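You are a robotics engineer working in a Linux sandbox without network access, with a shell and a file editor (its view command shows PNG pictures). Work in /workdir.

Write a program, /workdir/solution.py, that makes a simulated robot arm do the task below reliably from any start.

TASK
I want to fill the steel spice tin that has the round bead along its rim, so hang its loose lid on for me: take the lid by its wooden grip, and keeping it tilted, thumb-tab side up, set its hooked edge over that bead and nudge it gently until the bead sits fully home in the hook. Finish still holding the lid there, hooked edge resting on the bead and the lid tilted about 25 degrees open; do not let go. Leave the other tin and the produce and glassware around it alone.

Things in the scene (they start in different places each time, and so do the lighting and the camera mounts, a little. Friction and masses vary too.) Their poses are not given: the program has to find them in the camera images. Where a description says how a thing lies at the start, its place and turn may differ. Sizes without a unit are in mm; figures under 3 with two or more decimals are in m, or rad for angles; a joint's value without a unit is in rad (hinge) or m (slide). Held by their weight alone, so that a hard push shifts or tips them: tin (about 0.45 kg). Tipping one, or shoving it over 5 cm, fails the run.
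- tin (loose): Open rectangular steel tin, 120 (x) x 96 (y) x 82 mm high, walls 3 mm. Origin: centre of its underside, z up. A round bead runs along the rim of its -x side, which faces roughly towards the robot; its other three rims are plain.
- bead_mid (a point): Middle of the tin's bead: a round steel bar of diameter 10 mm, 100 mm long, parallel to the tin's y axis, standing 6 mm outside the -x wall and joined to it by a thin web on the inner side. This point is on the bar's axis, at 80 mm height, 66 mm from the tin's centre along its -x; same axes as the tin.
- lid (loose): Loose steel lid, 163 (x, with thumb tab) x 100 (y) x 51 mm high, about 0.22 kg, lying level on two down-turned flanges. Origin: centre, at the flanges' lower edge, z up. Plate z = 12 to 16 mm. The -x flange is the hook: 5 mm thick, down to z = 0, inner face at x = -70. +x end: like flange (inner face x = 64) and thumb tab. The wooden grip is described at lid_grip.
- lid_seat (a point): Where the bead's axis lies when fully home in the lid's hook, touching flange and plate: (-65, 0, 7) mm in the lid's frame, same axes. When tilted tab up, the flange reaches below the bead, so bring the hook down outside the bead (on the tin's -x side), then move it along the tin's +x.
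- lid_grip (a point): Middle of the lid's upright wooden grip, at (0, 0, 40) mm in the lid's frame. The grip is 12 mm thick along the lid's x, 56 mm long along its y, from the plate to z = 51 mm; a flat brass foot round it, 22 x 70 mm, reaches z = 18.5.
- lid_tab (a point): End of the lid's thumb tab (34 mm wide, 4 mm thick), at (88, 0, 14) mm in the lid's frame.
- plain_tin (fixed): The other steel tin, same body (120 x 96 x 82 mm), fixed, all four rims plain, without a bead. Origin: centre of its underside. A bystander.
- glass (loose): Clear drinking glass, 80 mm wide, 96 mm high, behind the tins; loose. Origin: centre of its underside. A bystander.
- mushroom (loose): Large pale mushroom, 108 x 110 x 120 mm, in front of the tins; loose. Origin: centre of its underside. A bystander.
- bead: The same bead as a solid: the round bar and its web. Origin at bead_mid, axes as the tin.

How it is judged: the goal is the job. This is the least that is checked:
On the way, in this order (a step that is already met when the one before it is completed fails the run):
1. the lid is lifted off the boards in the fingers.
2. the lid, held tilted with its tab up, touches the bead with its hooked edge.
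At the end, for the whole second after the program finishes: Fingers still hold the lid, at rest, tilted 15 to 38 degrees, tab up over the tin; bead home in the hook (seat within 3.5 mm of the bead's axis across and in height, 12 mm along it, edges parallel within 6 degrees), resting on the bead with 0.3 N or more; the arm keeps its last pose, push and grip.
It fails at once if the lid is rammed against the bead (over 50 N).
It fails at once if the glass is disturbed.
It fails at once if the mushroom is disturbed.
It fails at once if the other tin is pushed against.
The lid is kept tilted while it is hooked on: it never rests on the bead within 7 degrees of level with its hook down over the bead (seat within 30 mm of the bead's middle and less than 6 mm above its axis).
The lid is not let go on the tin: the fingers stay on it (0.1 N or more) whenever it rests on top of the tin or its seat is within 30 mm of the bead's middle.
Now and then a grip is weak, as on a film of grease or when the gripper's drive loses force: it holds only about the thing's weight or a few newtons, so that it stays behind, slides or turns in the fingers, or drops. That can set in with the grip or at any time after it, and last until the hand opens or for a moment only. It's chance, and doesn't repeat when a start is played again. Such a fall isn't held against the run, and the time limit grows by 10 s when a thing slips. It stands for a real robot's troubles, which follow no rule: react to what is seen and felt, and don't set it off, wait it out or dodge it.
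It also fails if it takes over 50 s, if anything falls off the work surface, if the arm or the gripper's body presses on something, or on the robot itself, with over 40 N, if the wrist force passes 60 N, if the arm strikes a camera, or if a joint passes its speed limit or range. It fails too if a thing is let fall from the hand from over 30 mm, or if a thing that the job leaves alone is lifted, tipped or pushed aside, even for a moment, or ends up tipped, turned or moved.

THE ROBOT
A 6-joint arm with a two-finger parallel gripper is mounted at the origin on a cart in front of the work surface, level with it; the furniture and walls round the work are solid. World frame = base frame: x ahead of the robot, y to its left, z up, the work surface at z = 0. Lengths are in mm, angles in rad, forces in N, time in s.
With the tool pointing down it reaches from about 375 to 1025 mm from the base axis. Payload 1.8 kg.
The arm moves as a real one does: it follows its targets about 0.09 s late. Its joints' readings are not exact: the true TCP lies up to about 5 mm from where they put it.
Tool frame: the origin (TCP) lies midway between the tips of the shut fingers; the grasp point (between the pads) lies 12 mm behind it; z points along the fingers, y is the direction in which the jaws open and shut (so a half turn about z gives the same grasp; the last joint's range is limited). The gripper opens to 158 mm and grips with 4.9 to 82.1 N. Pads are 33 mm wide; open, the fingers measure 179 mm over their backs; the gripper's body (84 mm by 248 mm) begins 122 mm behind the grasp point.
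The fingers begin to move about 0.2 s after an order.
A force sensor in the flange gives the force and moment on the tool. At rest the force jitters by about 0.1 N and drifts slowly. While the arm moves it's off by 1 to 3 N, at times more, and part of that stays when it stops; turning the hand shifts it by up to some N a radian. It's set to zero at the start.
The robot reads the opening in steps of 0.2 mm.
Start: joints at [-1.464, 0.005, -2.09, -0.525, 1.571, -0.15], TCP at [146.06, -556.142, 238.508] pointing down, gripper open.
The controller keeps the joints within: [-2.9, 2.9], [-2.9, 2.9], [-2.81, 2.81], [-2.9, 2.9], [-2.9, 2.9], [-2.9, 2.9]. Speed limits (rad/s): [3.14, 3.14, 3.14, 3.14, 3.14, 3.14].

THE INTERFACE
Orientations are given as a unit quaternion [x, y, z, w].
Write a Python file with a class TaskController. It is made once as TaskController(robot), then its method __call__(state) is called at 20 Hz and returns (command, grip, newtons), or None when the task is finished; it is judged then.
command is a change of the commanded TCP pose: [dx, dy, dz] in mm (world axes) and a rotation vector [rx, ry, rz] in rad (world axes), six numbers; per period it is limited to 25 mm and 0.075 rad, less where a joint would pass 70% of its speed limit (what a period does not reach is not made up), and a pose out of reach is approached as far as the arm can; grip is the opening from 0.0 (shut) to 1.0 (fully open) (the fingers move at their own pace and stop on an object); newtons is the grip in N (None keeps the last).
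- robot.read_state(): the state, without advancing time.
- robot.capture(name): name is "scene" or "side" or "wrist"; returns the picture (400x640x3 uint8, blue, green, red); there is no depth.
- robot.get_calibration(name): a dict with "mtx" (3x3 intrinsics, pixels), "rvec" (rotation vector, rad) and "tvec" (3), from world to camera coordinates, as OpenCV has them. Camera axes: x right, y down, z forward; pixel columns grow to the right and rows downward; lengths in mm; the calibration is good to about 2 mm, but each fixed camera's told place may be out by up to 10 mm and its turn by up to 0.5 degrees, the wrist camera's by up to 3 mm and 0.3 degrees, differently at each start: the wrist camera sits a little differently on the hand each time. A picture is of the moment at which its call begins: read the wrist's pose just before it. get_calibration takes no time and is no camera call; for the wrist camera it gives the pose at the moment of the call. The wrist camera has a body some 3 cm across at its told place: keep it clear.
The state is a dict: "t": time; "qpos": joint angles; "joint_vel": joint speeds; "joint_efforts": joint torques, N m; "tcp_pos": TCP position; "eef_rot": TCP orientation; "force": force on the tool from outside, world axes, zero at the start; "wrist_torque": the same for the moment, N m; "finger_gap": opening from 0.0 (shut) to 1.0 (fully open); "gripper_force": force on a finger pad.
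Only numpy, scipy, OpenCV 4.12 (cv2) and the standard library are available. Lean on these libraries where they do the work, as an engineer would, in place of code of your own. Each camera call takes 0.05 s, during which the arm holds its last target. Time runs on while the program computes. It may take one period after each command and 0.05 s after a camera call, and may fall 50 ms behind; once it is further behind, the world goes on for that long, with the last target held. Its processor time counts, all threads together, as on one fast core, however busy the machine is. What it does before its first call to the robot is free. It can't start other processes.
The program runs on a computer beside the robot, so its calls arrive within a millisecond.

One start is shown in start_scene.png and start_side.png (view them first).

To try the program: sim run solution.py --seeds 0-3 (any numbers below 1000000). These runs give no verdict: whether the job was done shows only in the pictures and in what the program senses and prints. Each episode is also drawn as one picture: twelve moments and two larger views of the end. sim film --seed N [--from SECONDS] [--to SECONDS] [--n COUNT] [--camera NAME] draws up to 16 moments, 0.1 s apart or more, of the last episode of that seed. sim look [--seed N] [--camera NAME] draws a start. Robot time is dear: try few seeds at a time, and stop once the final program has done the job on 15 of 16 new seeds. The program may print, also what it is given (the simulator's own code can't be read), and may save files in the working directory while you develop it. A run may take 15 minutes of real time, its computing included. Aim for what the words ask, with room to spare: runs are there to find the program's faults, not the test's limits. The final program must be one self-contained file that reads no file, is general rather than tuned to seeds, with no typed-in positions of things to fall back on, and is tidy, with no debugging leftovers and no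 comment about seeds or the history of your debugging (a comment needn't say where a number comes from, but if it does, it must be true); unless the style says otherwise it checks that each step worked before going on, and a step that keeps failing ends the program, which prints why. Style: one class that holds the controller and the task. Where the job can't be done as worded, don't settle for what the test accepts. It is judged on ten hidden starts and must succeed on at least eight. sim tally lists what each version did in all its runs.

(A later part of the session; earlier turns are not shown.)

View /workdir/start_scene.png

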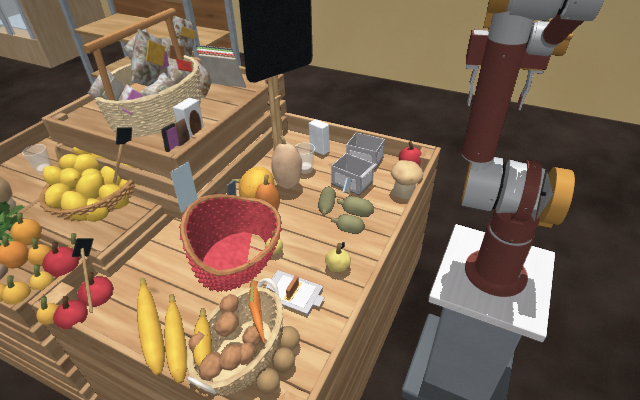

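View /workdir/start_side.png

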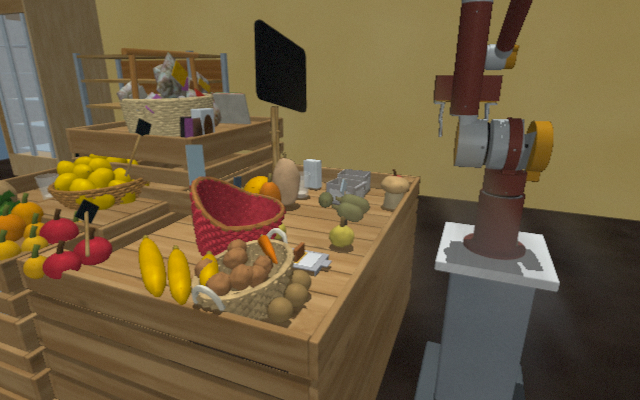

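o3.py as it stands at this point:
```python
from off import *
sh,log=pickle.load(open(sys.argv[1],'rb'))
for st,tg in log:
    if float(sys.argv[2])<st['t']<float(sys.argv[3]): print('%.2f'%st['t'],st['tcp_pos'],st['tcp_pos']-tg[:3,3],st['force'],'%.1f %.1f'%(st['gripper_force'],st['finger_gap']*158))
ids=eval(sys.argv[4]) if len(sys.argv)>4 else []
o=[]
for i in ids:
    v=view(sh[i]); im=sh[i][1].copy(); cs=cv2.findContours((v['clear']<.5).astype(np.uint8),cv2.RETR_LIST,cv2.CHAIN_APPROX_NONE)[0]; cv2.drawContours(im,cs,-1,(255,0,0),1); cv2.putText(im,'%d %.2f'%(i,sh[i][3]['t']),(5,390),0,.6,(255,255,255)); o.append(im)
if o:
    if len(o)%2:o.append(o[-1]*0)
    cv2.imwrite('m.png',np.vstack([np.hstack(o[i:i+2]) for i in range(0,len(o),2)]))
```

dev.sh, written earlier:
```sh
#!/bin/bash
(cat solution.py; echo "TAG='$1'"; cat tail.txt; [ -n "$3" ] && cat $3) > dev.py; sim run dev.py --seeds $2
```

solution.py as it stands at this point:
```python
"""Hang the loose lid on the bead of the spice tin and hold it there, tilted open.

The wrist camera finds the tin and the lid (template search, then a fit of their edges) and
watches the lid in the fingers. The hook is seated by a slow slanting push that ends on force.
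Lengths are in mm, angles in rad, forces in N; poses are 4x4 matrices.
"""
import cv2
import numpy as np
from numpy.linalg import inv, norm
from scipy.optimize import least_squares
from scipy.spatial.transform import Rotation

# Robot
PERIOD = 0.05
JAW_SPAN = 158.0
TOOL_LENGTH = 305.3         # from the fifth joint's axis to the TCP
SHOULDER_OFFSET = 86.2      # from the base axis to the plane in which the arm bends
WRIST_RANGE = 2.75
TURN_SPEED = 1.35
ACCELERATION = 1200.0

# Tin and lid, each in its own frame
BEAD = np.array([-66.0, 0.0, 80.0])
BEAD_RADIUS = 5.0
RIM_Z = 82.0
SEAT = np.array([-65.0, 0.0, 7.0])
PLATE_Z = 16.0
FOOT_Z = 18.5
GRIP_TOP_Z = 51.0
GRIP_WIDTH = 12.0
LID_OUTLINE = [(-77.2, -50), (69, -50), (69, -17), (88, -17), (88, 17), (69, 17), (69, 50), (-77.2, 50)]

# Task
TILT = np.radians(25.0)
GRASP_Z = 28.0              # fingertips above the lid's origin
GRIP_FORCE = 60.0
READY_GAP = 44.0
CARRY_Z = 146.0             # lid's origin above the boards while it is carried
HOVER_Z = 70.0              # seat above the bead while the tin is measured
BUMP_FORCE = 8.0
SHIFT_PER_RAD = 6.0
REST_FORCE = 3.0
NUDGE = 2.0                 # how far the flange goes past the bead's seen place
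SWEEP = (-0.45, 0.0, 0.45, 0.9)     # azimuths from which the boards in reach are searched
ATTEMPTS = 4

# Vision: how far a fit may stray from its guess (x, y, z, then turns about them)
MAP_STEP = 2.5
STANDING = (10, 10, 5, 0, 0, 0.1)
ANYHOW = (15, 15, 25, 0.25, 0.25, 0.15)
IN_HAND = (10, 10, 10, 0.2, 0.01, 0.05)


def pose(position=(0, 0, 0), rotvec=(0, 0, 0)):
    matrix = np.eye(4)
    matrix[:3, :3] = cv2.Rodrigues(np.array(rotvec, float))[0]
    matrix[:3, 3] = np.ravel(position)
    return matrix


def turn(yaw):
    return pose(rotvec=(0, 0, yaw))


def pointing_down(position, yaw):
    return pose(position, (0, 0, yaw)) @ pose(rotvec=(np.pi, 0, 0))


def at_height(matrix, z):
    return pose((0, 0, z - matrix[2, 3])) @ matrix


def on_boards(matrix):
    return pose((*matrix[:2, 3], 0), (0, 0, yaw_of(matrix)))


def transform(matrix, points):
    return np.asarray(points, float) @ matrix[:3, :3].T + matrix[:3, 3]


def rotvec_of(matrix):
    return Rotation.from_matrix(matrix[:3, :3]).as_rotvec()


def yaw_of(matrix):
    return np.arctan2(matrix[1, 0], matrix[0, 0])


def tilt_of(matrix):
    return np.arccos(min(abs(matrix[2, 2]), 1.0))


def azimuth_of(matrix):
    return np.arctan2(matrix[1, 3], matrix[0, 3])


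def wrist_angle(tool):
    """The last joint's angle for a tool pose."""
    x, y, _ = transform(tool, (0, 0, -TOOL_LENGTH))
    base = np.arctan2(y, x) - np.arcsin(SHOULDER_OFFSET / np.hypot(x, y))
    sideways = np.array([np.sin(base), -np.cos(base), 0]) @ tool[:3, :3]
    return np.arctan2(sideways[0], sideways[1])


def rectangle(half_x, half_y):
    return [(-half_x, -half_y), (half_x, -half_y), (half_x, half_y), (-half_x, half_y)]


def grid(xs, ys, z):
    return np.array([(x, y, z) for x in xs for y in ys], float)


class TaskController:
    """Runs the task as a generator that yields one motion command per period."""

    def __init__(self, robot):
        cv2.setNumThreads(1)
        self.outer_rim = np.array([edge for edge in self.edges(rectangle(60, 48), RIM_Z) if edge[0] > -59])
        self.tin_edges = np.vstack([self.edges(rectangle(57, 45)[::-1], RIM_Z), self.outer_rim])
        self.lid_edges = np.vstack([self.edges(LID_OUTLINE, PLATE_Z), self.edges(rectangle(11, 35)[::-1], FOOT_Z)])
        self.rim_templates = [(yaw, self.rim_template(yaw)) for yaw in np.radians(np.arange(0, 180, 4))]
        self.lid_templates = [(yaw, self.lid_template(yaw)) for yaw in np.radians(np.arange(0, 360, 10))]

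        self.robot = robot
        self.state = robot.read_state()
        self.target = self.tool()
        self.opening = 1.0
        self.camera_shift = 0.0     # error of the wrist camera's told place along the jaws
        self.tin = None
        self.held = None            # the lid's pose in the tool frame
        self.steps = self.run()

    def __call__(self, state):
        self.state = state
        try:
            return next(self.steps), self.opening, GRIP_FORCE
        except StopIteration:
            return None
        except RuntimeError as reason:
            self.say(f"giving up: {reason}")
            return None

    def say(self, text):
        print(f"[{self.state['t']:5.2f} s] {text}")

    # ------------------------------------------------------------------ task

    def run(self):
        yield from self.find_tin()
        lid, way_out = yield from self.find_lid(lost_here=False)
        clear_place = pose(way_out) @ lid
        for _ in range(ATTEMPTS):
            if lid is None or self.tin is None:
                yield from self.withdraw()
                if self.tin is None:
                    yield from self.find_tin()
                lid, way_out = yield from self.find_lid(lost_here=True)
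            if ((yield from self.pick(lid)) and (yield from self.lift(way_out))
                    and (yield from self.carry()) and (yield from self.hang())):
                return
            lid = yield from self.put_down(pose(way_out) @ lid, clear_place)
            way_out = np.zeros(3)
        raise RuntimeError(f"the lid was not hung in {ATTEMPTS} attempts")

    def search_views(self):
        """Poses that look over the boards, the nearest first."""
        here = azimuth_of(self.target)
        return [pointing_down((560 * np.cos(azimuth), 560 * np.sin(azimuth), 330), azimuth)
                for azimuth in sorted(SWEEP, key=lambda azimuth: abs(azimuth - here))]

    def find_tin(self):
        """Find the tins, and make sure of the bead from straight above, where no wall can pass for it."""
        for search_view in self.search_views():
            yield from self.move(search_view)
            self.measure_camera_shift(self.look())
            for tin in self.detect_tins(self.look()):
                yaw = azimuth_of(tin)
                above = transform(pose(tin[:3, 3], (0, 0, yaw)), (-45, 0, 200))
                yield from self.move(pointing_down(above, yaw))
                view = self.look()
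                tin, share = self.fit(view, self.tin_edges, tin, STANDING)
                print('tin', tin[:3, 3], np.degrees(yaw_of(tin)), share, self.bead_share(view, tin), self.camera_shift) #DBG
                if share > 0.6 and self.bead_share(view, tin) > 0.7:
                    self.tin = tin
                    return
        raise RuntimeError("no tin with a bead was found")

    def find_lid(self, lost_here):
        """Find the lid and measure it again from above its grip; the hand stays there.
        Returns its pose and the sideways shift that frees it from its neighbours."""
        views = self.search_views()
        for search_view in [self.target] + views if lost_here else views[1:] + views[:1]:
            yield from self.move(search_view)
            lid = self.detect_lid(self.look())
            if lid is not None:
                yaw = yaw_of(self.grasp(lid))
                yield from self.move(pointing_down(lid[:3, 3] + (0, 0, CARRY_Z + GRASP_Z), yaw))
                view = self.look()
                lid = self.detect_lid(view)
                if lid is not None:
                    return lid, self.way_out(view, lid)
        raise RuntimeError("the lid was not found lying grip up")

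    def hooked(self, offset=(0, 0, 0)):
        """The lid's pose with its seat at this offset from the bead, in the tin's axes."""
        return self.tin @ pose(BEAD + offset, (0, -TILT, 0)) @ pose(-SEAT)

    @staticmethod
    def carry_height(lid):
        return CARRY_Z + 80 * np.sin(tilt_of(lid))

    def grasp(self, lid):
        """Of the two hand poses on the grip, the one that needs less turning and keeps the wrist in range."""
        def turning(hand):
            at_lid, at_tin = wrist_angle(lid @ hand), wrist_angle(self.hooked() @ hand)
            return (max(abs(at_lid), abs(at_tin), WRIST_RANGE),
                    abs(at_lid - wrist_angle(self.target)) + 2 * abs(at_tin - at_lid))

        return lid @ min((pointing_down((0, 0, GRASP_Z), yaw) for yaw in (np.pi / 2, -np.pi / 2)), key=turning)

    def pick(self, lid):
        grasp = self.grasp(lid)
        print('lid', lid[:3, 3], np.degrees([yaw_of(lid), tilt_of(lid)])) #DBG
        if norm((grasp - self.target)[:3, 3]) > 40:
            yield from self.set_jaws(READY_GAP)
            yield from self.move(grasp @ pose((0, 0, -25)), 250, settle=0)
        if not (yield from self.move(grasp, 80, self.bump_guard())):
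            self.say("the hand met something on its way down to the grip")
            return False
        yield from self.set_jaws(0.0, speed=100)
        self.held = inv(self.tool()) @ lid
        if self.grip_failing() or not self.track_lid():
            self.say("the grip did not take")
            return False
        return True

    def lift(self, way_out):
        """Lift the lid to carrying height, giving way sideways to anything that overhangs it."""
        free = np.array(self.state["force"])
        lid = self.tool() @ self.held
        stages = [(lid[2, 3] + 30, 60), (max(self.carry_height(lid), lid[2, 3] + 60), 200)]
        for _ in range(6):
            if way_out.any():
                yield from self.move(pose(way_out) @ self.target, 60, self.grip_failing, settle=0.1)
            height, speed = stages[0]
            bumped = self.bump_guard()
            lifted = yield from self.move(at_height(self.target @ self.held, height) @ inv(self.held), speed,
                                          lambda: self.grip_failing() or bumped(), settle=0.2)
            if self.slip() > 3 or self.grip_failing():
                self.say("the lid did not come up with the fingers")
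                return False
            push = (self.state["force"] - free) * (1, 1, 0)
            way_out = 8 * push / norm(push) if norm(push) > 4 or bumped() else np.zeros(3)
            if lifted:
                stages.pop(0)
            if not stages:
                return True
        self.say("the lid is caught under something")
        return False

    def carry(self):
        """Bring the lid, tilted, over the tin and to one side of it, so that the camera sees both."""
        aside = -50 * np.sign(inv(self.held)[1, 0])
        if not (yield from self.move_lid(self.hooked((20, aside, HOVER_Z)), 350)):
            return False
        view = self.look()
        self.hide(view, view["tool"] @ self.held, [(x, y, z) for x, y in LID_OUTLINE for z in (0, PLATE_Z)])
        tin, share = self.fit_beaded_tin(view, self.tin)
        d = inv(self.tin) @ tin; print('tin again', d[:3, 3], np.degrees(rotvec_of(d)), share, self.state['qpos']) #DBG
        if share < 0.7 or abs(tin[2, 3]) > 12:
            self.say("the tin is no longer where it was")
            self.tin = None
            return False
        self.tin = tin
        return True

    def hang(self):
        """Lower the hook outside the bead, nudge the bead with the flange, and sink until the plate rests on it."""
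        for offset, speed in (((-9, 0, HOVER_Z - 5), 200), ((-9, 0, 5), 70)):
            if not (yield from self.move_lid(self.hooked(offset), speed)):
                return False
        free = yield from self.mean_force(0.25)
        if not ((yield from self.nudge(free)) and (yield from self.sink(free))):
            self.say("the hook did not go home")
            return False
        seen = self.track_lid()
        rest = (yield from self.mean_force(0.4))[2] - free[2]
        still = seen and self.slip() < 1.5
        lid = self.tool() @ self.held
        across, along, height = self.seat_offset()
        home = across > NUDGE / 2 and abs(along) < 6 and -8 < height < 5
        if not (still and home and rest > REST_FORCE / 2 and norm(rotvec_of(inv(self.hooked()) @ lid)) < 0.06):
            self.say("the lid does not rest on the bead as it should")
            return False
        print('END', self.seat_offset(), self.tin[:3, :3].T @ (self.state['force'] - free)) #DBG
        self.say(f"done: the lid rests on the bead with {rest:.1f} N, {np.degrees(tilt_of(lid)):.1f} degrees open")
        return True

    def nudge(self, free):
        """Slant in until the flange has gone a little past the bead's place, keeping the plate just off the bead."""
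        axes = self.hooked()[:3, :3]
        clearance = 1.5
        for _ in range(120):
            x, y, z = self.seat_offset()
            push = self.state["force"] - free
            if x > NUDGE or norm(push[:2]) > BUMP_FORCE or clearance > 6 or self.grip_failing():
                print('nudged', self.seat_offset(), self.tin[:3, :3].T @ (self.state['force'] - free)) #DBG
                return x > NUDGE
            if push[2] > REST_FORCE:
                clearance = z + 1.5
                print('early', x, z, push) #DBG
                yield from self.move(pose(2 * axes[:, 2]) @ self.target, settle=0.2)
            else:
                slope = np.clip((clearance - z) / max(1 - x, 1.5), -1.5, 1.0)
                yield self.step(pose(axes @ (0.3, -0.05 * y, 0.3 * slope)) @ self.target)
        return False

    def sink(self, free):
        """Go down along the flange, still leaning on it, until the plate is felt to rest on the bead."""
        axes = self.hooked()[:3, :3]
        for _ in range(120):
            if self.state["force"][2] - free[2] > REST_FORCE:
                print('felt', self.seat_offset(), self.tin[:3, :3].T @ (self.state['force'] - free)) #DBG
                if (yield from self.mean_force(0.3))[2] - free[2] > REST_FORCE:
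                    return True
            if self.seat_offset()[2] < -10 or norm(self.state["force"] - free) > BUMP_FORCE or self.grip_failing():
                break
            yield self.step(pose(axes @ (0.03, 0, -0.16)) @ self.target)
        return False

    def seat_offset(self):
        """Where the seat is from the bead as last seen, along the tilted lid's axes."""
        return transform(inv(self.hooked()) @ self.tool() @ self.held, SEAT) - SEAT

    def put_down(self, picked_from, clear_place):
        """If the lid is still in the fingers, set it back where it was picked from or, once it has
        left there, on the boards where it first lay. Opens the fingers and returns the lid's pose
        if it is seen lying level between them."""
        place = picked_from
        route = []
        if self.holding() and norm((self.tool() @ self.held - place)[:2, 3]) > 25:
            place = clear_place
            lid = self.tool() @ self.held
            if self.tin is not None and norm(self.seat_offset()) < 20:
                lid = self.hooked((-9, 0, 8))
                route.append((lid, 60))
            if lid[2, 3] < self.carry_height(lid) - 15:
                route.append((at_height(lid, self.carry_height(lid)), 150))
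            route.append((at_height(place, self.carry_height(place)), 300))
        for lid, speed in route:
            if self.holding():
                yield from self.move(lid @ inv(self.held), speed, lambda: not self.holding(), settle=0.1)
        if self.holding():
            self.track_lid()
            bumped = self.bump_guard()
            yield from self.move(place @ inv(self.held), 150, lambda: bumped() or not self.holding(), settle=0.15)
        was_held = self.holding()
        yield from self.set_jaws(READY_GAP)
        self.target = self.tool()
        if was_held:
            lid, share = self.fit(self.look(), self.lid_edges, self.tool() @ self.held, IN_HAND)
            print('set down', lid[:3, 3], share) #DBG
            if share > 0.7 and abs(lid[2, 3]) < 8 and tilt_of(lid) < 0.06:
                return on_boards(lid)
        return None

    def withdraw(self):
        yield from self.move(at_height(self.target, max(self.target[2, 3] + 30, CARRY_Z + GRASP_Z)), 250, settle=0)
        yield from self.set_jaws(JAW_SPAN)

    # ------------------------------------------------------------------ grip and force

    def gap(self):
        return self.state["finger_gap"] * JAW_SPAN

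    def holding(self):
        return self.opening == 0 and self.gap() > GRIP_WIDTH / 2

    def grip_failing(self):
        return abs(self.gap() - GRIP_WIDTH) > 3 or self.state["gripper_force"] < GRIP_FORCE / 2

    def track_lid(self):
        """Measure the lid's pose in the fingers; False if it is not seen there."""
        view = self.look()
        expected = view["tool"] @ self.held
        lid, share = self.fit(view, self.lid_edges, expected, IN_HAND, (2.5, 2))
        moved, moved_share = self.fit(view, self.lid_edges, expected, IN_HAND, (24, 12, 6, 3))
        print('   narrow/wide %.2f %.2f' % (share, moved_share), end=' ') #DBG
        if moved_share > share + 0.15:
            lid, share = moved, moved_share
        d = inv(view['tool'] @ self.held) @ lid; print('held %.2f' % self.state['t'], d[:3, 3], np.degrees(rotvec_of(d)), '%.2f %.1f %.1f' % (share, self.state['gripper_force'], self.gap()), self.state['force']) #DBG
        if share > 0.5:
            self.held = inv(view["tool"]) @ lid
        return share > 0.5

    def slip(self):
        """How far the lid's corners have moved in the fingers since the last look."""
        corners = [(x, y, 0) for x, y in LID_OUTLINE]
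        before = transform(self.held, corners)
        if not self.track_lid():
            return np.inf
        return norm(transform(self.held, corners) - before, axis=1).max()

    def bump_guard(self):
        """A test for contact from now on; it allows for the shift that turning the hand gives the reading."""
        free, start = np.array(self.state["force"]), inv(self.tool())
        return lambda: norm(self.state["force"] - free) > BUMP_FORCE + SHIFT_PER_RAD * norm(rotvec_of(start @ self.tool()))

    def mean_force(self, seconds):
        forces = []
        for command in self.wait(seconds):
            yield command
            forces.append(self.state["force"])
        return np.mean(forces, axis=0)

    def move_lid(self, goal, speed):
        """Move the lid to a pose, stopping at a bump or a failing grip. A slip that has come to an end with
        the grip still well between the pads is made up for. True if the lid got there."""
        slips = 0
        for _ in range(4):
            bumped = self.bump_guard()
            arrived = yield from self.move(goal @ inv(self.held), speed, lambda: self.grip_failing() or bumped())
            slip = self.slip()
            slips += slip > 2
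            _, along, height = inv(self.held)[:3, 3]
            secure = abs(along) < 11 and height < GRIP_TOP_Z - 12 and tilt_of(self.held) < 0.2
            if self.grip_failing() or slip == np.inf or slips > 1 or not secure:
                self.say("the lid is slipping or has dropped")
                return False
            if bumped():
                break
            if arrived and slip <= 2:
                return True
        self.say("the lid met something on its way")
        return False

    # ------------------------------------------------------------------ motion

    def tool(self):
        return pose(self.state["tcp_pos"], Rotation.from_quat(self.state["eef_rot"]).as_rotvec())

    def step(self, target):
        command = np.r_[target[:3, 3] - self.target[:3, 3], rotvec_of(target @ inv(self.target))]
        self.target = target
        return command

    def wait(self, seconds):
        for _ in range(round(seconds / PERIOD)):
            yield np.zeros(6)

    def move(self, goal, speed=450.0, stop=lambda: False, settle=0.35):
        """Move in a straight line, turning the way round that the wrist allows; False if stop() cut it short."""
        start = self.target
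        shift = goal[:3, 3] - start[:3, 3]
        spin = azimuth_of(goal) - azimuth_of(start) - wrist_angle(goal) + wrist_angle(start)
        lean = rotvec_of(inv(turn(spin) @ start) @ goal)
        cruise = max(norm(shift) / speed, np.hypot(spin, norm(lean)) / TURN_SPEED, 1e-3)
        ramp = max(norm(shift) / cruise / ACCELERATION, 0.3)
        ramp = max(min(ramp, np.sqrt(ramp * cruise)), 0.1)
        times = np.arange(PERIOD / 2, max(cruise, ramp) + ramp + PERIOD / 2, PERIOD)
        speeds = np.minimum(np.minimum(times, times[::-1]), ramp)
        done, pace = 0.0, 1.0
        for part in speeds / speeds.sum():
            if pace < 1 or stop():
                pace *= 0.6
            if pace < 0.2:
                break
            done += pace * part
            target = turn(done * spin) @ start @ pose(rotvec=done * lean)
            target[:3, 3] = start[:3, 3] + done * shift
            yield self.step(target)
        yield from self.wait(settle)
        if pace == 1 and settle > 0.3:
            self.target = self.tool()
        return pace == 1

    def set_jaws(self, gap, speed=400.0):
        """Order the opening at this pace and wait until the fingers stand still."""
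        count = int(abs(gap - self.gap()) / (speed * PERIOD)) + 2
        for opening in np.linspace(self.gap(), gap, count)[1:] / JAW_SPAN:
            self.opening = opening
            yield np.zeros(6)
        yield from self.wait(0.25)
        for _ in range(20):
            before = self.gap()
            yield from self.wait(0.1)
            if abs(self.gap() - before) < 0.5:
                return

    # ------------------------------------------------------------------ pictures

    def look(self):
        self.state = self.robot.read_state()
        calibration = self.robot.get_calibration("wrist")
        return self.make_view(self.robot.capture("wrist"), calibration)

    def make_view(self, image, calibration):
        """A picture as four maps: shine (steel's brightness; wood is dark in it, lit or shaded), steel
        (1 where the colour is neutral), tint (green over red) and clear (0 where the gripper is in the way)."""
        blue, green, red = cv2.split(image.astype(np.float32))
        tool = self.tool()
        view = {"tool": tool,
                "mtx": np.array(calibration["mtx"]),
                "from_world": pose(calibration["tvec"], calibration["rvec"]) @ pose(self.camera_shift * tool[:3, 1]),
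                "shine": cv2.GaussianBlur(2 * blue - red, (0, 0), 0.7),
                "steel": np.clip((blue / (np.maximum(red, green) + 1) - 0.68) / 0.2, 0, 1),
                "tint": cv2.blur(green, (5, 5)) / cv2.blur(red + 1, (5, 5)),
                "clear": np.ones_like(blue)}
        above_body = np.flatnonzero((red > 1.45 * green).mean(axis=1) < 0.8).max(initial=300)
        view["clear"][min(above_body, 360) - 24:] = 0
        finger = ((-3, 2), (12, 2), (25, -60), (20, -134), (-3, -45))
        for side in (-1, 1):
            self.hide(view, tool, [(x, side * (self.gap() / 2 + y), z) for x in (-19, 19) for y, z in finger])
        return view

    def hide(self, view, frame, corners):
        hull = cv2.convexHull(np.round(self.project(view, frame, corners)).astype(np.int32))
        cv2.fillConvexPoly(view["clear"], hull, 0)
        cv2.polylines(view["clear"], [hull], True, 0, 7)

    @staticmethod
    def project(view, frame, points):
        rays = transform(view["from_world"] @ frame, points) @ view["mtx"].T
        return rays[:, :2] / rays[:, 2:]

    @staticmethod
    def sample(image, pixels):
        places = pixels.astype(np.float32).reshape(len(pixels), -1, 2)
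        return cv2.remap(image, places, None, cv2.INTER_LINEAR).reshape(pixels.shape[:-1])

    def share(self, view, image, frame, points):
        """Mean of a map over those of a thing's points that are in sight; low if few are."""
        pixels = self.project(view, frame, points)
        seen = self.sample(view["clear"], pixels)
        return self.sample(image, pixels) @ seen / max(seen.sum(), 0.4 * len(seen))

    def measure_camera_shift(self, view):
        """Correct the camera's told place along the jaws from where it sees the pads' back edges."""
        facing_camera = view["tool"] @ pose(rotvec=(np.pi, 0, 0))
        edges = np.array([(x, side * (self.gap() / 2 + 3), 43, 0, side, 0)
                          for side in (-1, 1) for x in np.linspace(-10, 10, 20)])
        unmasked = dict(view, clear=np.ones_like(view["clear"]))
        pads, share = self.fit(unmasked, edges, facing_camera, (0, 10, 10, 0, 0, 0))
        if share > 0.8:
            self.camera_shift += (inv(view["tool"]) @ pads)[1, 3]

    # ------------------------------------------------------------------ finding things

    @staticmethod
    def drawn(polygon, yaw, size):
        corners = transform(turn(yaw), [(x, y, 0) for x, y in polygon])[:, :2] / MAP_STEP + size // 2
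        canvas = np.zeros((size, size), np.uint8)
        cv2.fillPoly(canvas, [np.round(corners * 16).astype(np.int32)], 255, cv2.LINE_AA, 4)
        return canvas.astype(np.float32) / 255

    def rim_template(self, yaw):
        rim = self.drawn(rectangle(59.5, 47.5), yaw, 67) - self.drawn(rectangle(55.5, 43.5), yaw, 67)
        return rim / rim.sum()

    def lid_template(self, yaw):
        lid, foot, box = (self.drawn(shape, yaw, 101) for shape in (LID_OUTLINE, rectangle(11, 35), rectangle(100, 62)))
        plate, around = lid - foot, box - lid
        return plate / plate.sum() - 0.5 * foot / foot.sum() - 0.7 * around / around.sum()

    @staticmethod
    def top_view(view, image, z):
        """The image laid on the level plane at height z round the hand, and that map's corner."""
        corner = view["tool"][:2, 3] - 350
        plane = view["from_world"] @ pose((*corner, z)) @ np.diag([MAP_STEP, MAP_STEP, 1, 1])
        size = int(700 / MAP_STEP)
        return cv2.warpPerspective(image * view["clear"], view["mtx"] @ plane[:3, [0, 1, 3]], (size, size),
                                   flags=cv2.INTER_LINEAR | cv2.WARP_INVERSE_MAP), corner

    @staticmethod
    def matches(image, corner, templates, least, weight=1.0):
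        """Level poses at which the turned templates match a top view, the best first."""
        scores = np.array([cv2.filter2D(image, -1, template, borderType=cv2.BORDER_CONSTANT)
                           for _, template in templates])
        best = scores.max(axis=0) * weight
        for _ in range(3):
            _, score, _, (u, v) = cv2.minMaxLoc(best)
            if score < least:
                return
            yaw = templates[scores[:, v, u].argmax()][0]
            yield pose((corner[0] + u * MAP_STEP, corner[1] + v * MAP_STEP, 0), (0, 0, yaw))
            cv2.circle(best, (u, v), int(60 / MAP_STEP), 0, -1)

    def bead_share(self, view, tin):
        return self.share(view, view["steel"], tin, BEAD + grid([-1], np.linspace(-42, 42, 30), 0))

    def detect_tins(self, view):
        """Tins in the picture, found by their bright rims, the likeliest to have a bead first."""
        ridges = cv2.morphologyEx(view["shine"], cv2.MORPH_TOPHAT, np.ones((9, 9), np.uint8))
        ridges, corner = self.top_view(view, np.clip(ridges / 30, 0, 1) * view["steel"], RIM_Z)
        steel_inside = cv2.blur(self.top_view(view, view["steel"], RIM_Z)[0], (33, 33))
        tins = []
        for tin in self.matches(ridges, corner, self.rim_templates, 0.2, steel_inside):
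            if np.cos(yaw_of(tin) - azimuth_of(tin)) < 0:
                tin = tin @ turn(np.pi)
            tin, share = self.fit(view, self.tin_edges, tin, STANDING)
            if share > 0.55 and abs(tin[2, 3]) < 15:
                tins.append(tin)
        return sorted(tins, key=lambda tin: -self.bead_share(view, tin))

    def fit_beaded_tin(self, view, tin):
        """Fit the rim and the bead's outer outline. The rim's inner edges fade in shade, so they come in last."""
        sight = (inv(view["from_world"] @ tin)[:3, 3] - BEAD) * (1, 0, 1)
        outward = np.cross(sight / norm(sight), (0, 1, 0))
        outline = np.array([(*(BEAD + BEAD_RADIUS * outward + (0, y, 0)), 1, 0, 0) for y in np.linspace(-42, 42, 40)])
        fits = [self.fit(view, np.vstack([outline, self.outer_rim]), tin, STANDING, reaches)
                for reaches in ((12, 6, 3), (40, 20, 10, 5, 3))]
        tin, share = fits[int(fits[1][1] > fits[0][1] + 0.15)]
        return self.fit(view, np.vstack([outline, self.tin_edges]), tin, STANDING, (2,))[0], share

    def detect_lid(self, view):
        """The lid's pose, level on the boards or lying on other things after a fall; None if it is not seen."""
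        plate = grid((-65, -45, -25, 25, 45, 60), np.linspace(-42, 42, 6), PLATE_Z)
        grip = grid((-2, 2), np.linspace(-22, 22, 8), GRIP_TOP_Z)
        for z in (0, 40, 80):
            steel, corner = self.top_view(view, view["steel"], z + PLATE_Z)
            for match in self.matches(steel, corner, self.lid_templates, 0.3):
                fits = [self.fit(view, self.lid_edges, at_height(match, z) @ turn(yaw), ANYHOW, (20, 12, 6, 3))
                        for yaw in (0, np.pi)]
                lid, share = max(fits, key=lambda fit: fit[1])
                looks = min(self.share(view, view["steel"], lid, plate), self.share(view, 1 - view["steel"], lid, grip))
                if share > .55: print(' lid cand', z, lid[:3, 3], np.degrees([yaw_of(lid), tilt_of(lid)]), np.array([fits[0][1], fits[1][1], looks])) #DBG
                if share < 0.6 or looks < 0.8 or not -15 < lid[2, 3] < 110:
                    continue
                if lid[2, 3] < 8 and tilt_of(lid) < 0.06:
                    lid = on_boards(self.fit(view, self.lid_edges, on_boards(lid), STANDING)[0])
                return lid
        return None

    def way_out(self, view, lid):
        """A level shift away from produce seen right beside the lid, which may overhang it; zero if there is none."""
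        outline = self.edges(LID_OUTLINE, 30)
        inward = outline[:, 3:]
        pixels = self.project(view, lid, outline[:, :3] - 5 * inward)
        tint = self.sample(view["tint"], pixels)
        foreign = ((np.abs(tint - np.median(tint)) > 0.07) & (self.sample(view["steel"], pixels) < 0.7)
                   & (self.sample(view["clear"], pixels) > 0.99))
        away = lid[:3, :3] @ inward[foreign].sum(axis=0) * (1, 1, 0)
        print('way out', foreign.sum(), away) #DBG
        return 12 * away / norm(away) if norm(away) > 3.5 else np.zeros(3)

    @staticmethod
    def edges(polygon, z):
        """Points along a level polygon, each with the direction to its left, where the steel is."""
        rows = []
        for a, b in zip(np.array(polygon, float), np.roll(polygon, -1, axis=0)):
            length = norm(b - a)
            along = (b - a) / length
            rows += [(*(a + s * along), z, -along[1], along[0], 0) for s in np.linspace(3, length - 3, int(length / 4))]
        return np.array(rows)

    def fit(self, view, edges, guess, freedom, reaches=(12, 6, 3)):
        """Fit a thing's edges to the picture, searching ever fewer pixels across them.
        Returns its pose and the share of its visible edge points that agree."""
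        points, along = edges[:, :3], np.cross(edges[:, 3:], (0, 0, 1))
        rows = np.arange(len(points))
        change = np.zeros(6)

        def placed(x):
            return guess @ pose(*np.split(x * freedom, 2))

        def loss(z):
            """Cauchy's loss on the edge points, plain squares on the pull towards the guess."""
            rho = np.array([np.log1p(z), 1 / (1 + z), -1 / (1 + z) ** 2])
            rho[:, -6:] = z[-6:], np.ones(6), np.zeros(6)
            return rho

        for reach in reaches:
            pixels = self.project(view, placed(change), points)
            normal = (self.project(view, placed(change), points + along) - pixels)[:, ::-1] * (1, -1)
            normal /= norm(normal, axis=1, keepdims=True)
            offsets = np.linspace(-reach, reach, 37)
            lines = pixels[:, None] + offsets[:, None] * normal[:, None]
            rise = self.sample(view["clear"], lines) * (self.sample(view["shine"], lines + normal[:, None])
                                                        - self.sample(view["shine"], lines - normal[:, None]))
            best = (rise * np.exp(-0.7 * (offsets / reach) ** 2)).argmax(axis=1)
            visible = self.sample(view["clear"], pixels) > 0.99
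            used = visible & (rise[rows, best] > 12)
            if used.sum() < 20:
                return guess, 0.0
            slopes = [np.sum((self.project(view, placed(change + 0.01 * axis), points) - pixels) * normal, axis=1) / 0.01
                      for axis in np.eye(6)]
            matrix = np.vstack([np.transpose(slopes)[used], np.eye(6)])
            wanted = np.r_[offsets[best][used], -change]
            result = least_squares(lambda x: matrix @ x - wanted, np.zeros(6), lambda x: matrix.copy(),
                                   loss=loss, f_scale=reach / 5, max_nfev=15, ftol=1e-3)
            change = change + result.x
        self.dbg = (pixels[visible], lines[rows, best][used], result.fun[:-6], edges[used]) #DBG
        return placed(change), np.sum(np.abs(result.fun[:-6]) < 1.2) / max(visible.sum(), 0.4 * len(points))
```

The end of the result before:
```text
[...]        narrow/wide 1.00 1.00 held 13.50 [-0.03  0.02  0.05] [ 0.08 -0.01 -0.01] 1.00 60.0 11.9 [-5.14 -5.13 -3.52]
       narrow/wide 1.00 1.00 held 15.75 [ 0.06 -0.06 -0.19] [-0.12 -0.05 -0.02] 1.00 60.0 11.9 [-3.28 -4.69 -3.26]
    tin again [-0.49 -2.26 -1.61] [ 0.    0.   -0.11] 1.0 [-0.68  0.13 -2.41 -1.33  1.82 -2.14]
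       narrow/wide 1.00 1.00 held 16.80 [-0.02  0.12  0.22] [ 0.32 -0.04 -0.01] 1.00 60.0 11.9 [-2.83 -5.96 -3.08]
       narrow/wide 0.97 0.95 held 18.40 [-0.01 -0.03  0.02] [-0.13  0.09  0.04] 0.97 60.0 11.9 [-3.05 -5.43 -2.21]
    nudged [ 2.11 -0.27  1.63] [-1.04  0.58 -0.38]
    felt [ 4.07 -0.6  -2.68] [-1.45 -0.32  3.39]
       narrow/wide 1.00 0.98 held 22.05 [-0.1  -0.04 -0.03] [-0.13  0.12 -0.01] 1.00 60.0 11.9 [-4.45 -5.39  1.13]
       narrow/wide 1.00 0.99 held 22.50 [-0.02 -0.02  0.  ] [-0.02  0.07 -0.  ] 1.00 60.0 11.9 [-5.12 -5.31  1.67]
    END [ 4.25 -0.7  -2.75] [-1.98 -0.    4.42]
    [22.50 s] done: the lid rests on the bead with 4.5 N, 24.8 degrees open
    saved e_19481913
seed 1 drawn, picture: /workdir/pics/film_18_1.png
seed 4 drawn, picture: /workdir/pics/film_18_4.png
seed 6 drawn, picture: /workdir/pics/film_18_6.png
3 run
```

```bash
cd /workdir; cat > mk.sh <<'E'
#!/bin/bash
# name phase delay kind
cat > f_$1.txt <<X
_B3=TaskController
class TaskController(_B3):
    _t=None; _on=False; _used=False
    def $2(s,*a):
        if s._t is None: s._t=s.state['t']+$3
        return super().$2(*a)
    def __call__(s,st):
        r=super().__call__(st)
        if r is None or s._t is None or st['t']<s._t or s._used: return r
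        if not s._on: print('FAULT $4',st['t'],st['tcp_pos']); s._on=True
        if '$4'=='weak':
            if r[1]>0.1: s._used=True; return r
            return r[0],r[1],4.9
        if st['t']>s._t+.35: s._used=True; return r
        return r[0],max(r[1],.13),r[2]
X
E
chmod +x mk.sh; ./mk.sh a nudge 1.2 weak; ./mk.sh b carry 1.0 drop; ./mk.sh c hang 1.5 drop
F='grep -v -e narrow -e "way out"'
./dev.sh fa 7 f_a.txt | eval $F; ./dev.sh fb 8 f_b.txt | eval $F; ./dev.sh fc 9 f_c.txt | eval $F
```

```text
seed 7: ran (40.53 s, 0.23 s of it while the program computed)
  peaks (forces smoothed over 0.04 s; joint_speed as a share of its limit): {'wrist_N': 4.02, 'joint_speed': 0.37}
  printed:
    tin [ 543.27 -338.14    2.68] -8.544759885211116 0.9456521739130435 1.0 -0.34830754768260475
     lid cand 0 [441.58 270.8   -0.29] [-9.54  0.87] [0.92 0.65 1.  ]
     lid cand 0 [443.24 271.33   0.02] [-9.64  0.58] [1.  0.6 1. ]
    lid [443.21 271.45   0.  ] [-9.71  0.  ]
    tin again [ 0.73 -2.39 -2.44] [ 0.   0.  -0.2] 1.0 [-0.88  0.22 -2.26 -1.23  1.86 -2.26]
    FAULT weak 20.075 [ 527.45 -338.74  127.63]
    nudged [ 0.48 -0.14  2.45] [-0.4   0.3   0.32]
    [20.12 s] the hook did not go home
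    set down [444.7  271.9    0.32] 0.9769230769230769
    lid [444.7 271.9   0. ] [-9.53  0.  ]
    tin again [ 0.05 -0.01  0.06] [0.   0.   0.07] 1.0 [-0.89  0.22 -2.26 -1.24  1.86 -2.26]
    nudged [ 2.49 -0.33  1.65] [-1.29  0.5  -0.47]
    felt [ 4.35 -0.79 -2.23] [-1.73  1.04  3.47]
    END [ 4.53 -0.88 -2.4 ] [-1.6   0.85  5.23]
    [39.17 s] done: the lid rests on the bead with 5.1 N, 24.7 degrees open
    saved fa_19576238
seed 7 drawn, picture: /workdir/pics/film_19_7.png
1 run
seed 8: ran (31.77 s, 1.12 s of it while the program computed)
  peaks (forces smoothed over 0.04 s; joint_speed as a share of its limit): {'wrist_N': 4.61, 'joint_speed': 0.5}
  printed:
    tin [ 511.66 -198.33    2.05] 9.23414235862012 1.0 1.0 -0.46290685103590024
     lid cand 0 [ 482.7  -221.18   35.7 ] [-173.12   29.94] [0.21 0.77 0.  ]
     lid cand 40 [ 489.88 -211.27   55.31] [175.55  43.48] [0.19 0.75 0.  ]
     lid cand 80 [ 496.42 -192.58   90.39] [-171.74   10.5 ] [0.71 0.61 0.  ]
     lid cand 0 [454.61 304.58  -0.47] [-32.35   1.08] [0.92 0.69 1.  ]
     lid cand 0 [455.35 305.13  -0.46] [-32.32   1.24] [1.   0.66 1.  ]
    lid [455.08 305.03   0.  ] [-32.41   0.  ]
    [10.68 s] the grip did not take
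    set down [453.64 306.18   0.27] 0.9767441860465116
    lid [453.64 306.18   0.  ] [-32.3   0. ]
    FAULT drop 16.2833 [485.79  61.16 187.07]
    [17.03 s] the lid is slipping or has dropped
     lid cand 0 [676.    16.42   1.5 ] [-62.83   0.17] [0.92 0.63 0.97]
     lid cand 0 [675.57  17.17   0.27] [-62.77   1.65] [0.71 0.44 0.78]
     lid cand 40 [675.63  17.18   0.46] [-62.75   1.47] [0.42 0.71 0.78]
     lid cand 80 [675.54  17.21   0.15] [-62.78   0.85] [0.4  0.71 0.78]
     lid cand 0 [675.4   17.09  -0.65] [-62.89   0.89] [0.87 0.64 0.94]
     lid cand 0 [675.69  17.15   0.76] [-62.71   1.2 ] [0.71 0.43 0.77]
     lid cand 40 [675.78  17.18   0.85] [-62.7    1.36] [0.4  0.71 0.77]
     lid cand 80 [675.59  17.2    0.21] [-62.76   0.66] [0.39 0.7  0.77]
     lid cand 0 [673.93  19.31  -3.01] [-62.89   0.54] [0.71 0.56 0.92]
     lid cand 0 [675.51  17.13   0.44] [-62.7    1.27] [0.71 0.44 0.78]
     lid cand 40 [675.52  17.15   0.46] [-62.72   1.22] [0.47 0.71 0.78]
     lid cand 80 [675.4   17.18   0.12] [-62.71   0.89] [0.42 0.71 0.78]
     lid cand 0 [678.05  14.48  -2.82] [-62.77   1.52] [0.62 0.49 0.78]
     lid cand 40 [677.04  17.76   3.76] [-63.02   0.34] [0.61 0.27 0.78]
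    [30.27 s] giving up: the lid was not found lying grip up
    saved fb_19684704
seed 8 drawn, picture: /workdir/pics/film_20_8.png
1 run
seed 9: ran (37.05 s, 0.35 s of it while the program computed)
  peaks (forces smoothed over 0.04 s; joint_speed as a share of its limit): {'wrist_N': 5.63, 'joint_speed': 0.53}
  printed:
    tin [ 559.95 -318.09    2.73] 9.067160318467131 1.0 1.0 1.651822281811269
     lid cand 0 [472.44 283.88  -0.55] [-0.85  1.55] [0.92 0.63 1.  ]
     lid cand 0 [471.73 284.55   0.17] [-0.93  0.44] [0.99 0.65 1.  ]
    lid [471.67 284.43   0.  ] [-0.96  0.  ]
    tin again [-0.8   0.05 -2.19] [ 0.    0.   -0.04] 1.0 [-0.86  0.24 -2.18 -1.08  1.93 -2.54]
    FAULT drop 17.4167 [ 534.51 -322.81  178.2 ]
    [18.17 s] the lid is slipping or has dropped
     lid cand 0 [ 571.86 -337.38   30.29] [-173.31    4.59] [0.58 0.53 0.05]
     lid cand 40 [ 549.15 -321.83   77.32] [8.74 4.47] [0.89 0.58 1.  ]
     lid cand 0 [ 549.15 -321.43   77.95] [8.53 4.32] [0.61 0.97 1.  ]
    lid [ 549.15 -321.43   77.95] [8.53 4.32]
    tin again [ 0.22 -0.04  0.28] [0.   0.   0.02] 1.0 [-0.87  0.24 -2.16 -1.06  1.95 -2.55]
    nudged [ 2.33 -0.43  1.59] [ 0.18 -1.56 -1.18]
    felt [ 5.23 -0.91 -3.18] [-0.68 -0.14  3.06]
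    END [ 5.41 -1.04 -3.2 ] [-1.01 -0.13  5.88]
    [35.70 s] done: the lid rests on the bead with 5.5 N, 25.0 degrees open
    saved fc_19773348
seed 9 drawn, picture: /workdir/pics/film_21_9.png
1 run
```

```bash
cd /workdir; python3 o3.py d/fb_19684704.pkl 10.0 10.8 [8,9,10,11,12,13] | cut -c1-110
```

View /workdir/m.png

```text
10.03 [454.13 305.01  27.56] [-0.09 -0.02 -0.07] [ 6.43  4.55 -0.16] 0.0 44.0
10.08 [454.26 304.9   27.6 ] [ 0.04 -0.14 -0.03] [5.98 4.54 0.23] 0.0 44.0
10.13 [454.14 304.85  27.51] [-0.08 -0.19 -0.12] [ 6.06  4.73 -0.17] 0.0 41.1
10.18 [454.12 304.87  27.5 ] [-0.1  -0.16 -0.13] [ 5.48  4.42 -0.04] 0.0 36.7
10.23 [454.23 304.88  27.58] [ 0.01 -0.16 -0.05] [5.85 4.52 0.16] 0.0 32.2
10.28 [454.22 304.88  27.57] [-0.01 -0.16 -0.06] [6.27 4.58 0.46] 0.0 27.3
10.33 [454.12 304.86  27.51] [-0.1  -0.18 -0.12] [6.16 4.5  0.01] 0.0 22.5
10.38 [454.   304.77  27.45] [-0.22 -0.27 -0.18] [ 6.18  4.63 -0.  ] 0.0 17.5
10.43 [453.78 304.7   27.3 ] [-0.44 -0.34 -0.33] [6.23 4.72 0.43] 0.0 12.6
10.48 [453.94 304.59  27.42] [-0.28 -0.44 -0.21] [ 6.1   4.38 -0.79] 60.0 11.9
10.53 [453.92 304.59  27.36] [-0.31 -0.45 -0.27] [6.   4.98 0.62] 60.0 11.9
10.58 [453.93 304.58  27.4 ] [-0.29 -0.46 -0.23] [ 6.48  4.64 -0.12] 60.0 11.9
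10.63 [453.94 304.58  27.39] [-0.28 -0.45 -0.24] [5.62 4.87 1.18] 60.0 11.9
10.68 [453.97 304.59  27.41] [-0.26 -0.44 -0.22] [6.48 4.81 0.25] 15.0 12.0
10.78 [453.89 304.55  27.34] [-0.31 -0.32 -0.23] [ 7.06  4.6  -0.22] 11.4 12.0
```

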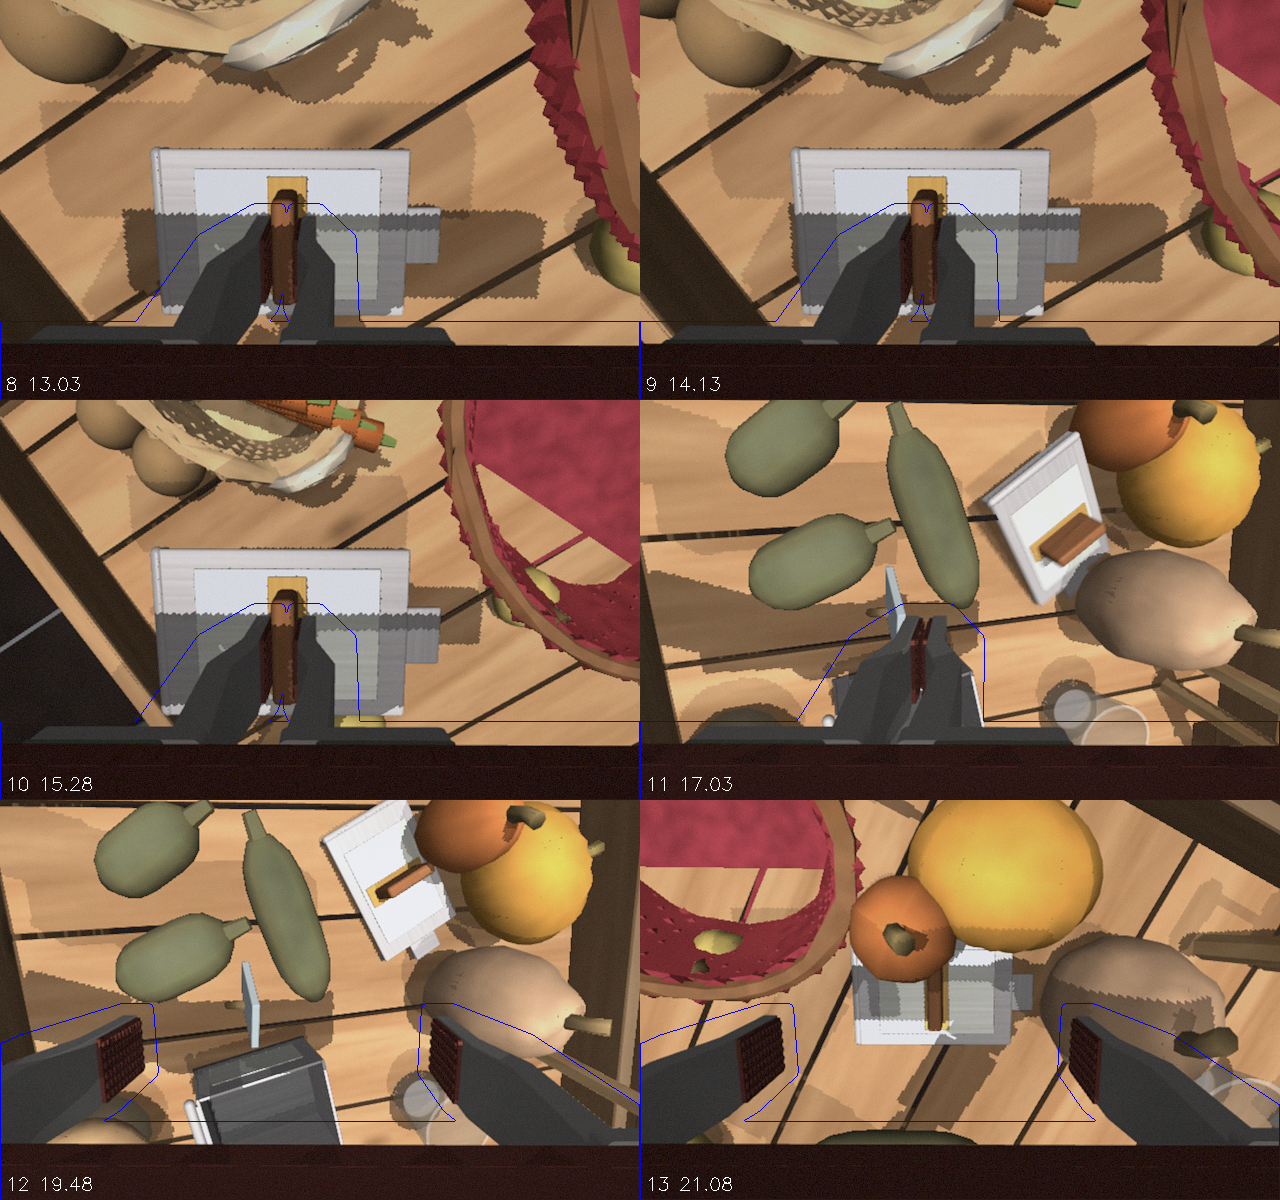

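```bash
cd /workdir; python3 o3.py d/d_19250489.pkl 35.7 37 | cut -c1-110;python3 o3.py d/d_19250719.pkl 12.6 13.4 | cut -c1-110
python3 - <<'E'
s=open('solution.py').read()
def rep(a,b,n=1):
    global s
    assert s.count(a)>=1,a
    s=s.replace(a,b)
rep("lid[:3, 3] + (0, 0, CARRY_Z + GRASP_Z)","lid[:3, 3] + (0, 0, LOOK_Z)")
rep("max(self.target[2, 3] + 30, CARRY_Z + GRASP_Z)","max(self.target[2, 3] + 30, LOOK_Z)")
rep("(-45, 0, 200)","(-45, 0, LOOK_Z)")
rep("CARRY_Z = 146.0 ","LOOK_Z = 215.0              # fingertips above a thing's origin for a close look at it\nCARRY_Z = 146.0 ")
rep('''        if norm((grasp - self.target)[:3, 3]) > 40:
            yield from self.set_jaws(READY_GAP)
            yield from self.move(grasp @ pose((0, 0, -25)), 250, settle=0)
        if not (yield from self.move(grasp, 80, self.bump_guard())):
            self.say("the hand met something on its way down to the grip")
            return False
''','''        route = [(grasp, 80, 0.35)]
        if norm((grasp - self.target)[:3, 3]) > 40:
            yield from self.set_jaws(READY_GAP)
            route.insert(0, (grasp @ pose((0, 0, -25)), 250, 0))
        bumped = self.bump_guard()
        for goal, speed, settle in route:
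            if not (yield from self.move(goal, speed, bumped, settle)):
                self.say("the hand met something on its way down to the grip")
                return False
''')
rep("share < 0.6 or looks < 0.8","share < 0.6 or looks < 0.65")
open('solution.py','w').write(s)
E
./mk.sh b carry 0.9 drop; ./mk.sh c carry 1.4 drop;F='grep -v -e narrow'
./dev.sh fb 10,12 f_b.txt | eval $F; ./dev.sh fc 13 f_c.txt | eval $F
```

```text
35.73 [440.58 301.96  27.64] [-0.53  0.01 -0.18] [5.05 1.48 0.06] 60.0 11.9
35.78 [440.57 301.97  27.61] [-0.54  0.01 -0.21] [ 4.89  1.9  -0.11] 60.0 11.9
35.83 [440.58 301.96  27.63] [-0.53  0.   -0.19] [5.12 2.12 0.36] 60.0 11.9
35.88 [440.57 301.97  27.62] [-0.54  0.01 -0.2 ] [5.21 1.73 0.16] 60.0 11.9
35.98 [440.58 301.97  27.63] [-0.53  0.01 -0.58] [5.06 2.   0.12] 60.0 11.9
36.03 [440.58 301.96  27.65] [-0.53 -0.   -1.64] [ 6.    2.02 -0.81] 60.0 11.9
36.08 [440.25 302.    27.94] [-0.86  0.04 -3.03] [ 5.44  1.96 -3.14] 60.0 11.9
36.13 [439.74 301.92  28.87] [-1.37 -0.03 -4.25] [ 4.62  2.17 -3.84] 60.0 11.9
36.18 [439.71 301.96  30.8 ] [-1.4  -0.   -4.84] [ 5.49  2.5  -3.15] 60.0 11.9
36.23 [439.58 301.62  33.16] [-1.53 -0.34 -5.27] [ 6.16  2.69 -3.42] 60.0 11.9
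36.28 [438.83 301.52  35.57] [-2.28 -0.44 -5.81] [ 5.76  2.43 -2.31] 60.0 11.9
36.33 [438.18 301.27  38.2 ] [-2.93 -0.69 -6.17] [ 5.17  2.5  -3.11] 60.0 11.9
36.38 [437.82 300.88  41.04] [-3.29 -1.08 -6.27] [ 5.4  1.4 -2.8] 27.3 11.9
36.43 [437.78 301.06  44.12] [-3.33 -0.9  -4.87] [ 4.59  1.49 -2.56] 17.7 12.0
36.48 [438.56 301.47  47.21] [-2.55 -0.49 -2.76] [ 4.97  2.12 -1.77] 60.0 11.9
36.53 [439.68 301.84  49.51] [-1.44 -0.12 -1.02] [ 4.83  2.38 -1.74] 60.0 11.9
36.58 [440.25 302.13  50.74] [-0.86  0.17 -0.13] [ 5.52  2.46 -1.78] 60.0 11.9
36.63 [440.13 302.13  51.  ] [-0.98  0.18  0.13] [ 5.32  1.9  -2.29] 60.0 11.9
36.68 [439.89 301.98  50.84] [-1.22  0.02 -0.03] [ 5.11  2.07 -2.75] 60.0 11.9
36.73 [439.78 301.88  50.68] [-1.33 -0.07 -0.19] [ 5.29  1.76 -3.32] 60.0 11.9
36.78 [439.91 301.97  50.82] [-1.2   0.01 -0.05] [ 5.68  1.84 -2.67] 60.0 11.9
36.83 [440.18 302.17  51.01] [-0.93  0.21  0.14] [ 5.21  1.92 -2.82] 60.0 11.9
36.88 [440.38 302.14  51.1 ] [-0.73  0.18  0.23] [ 5.5   2.01 -3.02] 60.0 11.9
36.93 [440.42 302.21  51.13] [-0.69  0.25  0.26] [ 5.33  1.95 -3.14] 60.0 11.9
12.63 [425.95 290.29  27.11] [ 1.3  -2.9   0.03] [-2.62 -0.74  1.18] 26.9 11.9
12.68 [425.61 290.6   27.04] [ 0.95 -2.58 -0.19] [-2.56 -0.48  1.15] 16.8 12.0
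12.73 [425.38 290.88  27.03] [ 0.73 -2.31 -0.41] [-2.11 -0.68  0.68] 15.9 12.0
12.78 [425.17 291.18  27.12] [ 0.51 -2.   -0.49] [-2.06  0.01  0.07] 15.8 12.0
12.83 [424.92 291.48  27.3 ] [ 0.27 -1.71 -0.43] [-2.54  0.17 -0.49] 15.8 12.0
12.88 [424.58 291.73  27.34] [-0.07 -1.45 -0.39] [-2.7  0.2 -1.4] 15.8 12.0
12.93 [424.55 291.88  27.47] [-0.1  -1.3  -0.26] [-3.08 -0.66 -1.4 ] 15.8 12.0
12.98 [424.59 292.07  27.59] [-0.07 -1.12 -0.14] [-2.62 -0.2  -1.79] 15.8 12.0
13.03 [424.54 292.13  27.61] [-0.11 -1.06 -0.12] [-2.21 -0.03 -1.79] 15.8 12.0
13.08 [424.49 292.18  27.62] [-0.16 -1.   -0.11] [-2.22 -0.2  -1.95] 15.8 12.0
13.13 [424.47 292.22  27.64] [-0.18 -0.96 -0.09] [-2.71  0.01 -1.44] 15.8 12.0
13.18 [424.46 292.24  27.65] [-0.19 -0.94 -0.07] [-2.69 -0.11 -1.73] 15.8 12.0
13.33 [424.43 292.29  27.68] [-0.35 -0.88 -0.16] [-2.81 -0.1  -1.6 ] 60.0 11.9
13.38 [424.36 292.33  27.71] [-0.68 -0.81 -0.38] [-2.7  -0.48 -2.26] 60.0 11.9
seed 10: ran (34.63 s, 0.38 s of it while the program computed)
  peaks (forces smoothed over 0.04 s; joint_speed as a share of its limit): {'wrist_N': 4.56, 'joint_speed': 0.4}
  printed:
    tin [ 606.07 -191.8     0.71] -11.07250447667802 0.9728260869565217 1.0 -1.7098601328948475
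     lid cand 0 [468.66 323.96  -0.16] [177.45   1.24] [0.97 0.68 1.  ]
     lid cand 0 [470.37 323.2   -1.83] [177.36   0.14] [0.93 0.59 1.  ]
    way out 0 [0. 0. 0.]
    lid [470.35 323.2    0.  ] [177.34   0.  ]
    FAULT drop 14.275 [510.3  208.28 183.56]
    [15.03 s] the lid is slipping or has dropped
     lid cand 0 [513.25 165.23  -1.4 ] [77.94  0.42] [0.98 0.66 1.  ]
     lid cand 0 [514.06 166.07  -1.88] [77.98  0.72] [1.   0.68 1.  ]
    way out 0 [0. 0. 0.]
    lid [513.87 166.17   0.  ] [77.97  0.  ]
    tin again [ 3.64  1.   -0.36] [ 0.   0.  -0.1] 1.0 [-0.41  0.19 -2.37 -1.41  1.67  1.37]
    nudged [2.11 0.6  1.8 ] [-1.34 -0.12  0.23]
    felt [ 3.71  0.26 -3.65] [-1.86  0.42  3.81]
    END [ 3.85  0.3  -3.61] [-2.96  0.36  5.86]
    [33.27 s] done: the lid rests on the bead with 5.7 N, 24.8 degrees open
    saved fb_19903084
seed 12: ran (38.37 s, 0.32 s of it while the program computed)
  peaks (forces smoothed over 0.04 s; joint_speed as a share of its limit): {'wrist_N': 6.25, 'joint_speed': 0.46}
  printed:
    tin [ 603.84 -368.9     4.08] -10.269811682269046 1.0 1.0 -0.044967386505788465
     lid cand 0 [453.21 302.07   0.73] [30.82  0.81] [1.   0.66 1.  ]
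     lid cand 0 [453.36 301.09   1.37] [30.95  1.52] [1.   0.65 1.  ]
    way out 0 [0. 0. 0.]
    lid [453.11 301.33   0.  ] [30.88  0.  ]
    [11.79 s] the grip did not take
    set down [451.89 300.96   1.8 ] 0.9655172413793104
    lid [451.89 300.96   0.  ] [30.95  0.  ]
    FAULT drop 17.3417 [495.95  92.29 182.33]
    [18.09 s] the lid is slipping or has dropped
     lid cand 0 [534.75  14.19  86.56] [115.68  12.38] [0.62 0.61 0.5 ]
     lid cand 40 [533.89  10.47  93.47] [-67.12   2.81] [0.98 0.71 1.  ]
     lid cand 0 [534.62  10.83  93.78] [-66.79   1.99] [0.66 1.   1.  ]
    way out 26 [19.16  6.05 -0.  ]
    lid [534.62  10.83  93.78] [-66.79   1.99]
    tin again [-1.67 -0.3  -1.82] [ 0.  0. -0.] 1.0 [-0.84  0.34 -2.11 -1.24  1.83 -2.18]
    nudged [ 2.13 -0.41  1.6 ] [-0.52 -0.   -1.17]
    felt [ 3.35 -0.37 -2.6 ] [-1.48  1.02  3.52]
    END [ 3.59 -0.44 -2.65] [-2.42  0.88  4.3 ]
    [37.02 s] done: the lid rests on the bead with 4.2 N, 24.8 degrees open
    saved fb_19902065
seed 10 drawn, picture: /workdir/pics/film_23_10.png
seed 12 drawn, picture: /workdir/pics/film_23_12.png
2 run
seed 13: ran (26.35 s, 1.1 s of it while the program computed)
  peaks (forces smoothed over 0.04 s; joint_speed as a share of its limit): {'wrist_N': 4.08, 'joint_speed': 0.46}
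  printed:
    tin [ 525.79 -345.57    3.48] -7.539859609399227 1.0 1.0 2.093911856734341
     lid cand 0 [472.81 270.85   1.11] [-16.69   1.53] [0.99 0.63 1.  ]
     lid cand 0 [472.14 271.92   0.58] [-16.78   0.48] [1.   0.68 1.  ]
    way out 0 [0. 0. 0.]
    lid [472.14 271.81   0.  ] [-16.77   0.  ]
    FAULT drop 14.775 [ 502.15 -109.94  190.86]
    [15.53 s] the lid is slipping or has dropped
    [24.88 s] giving up: the lid was not found lying grip up
    saved fc_20000326
seed 13 drawn, picture: /workdir/pics/film_24_13.png
1 run
```

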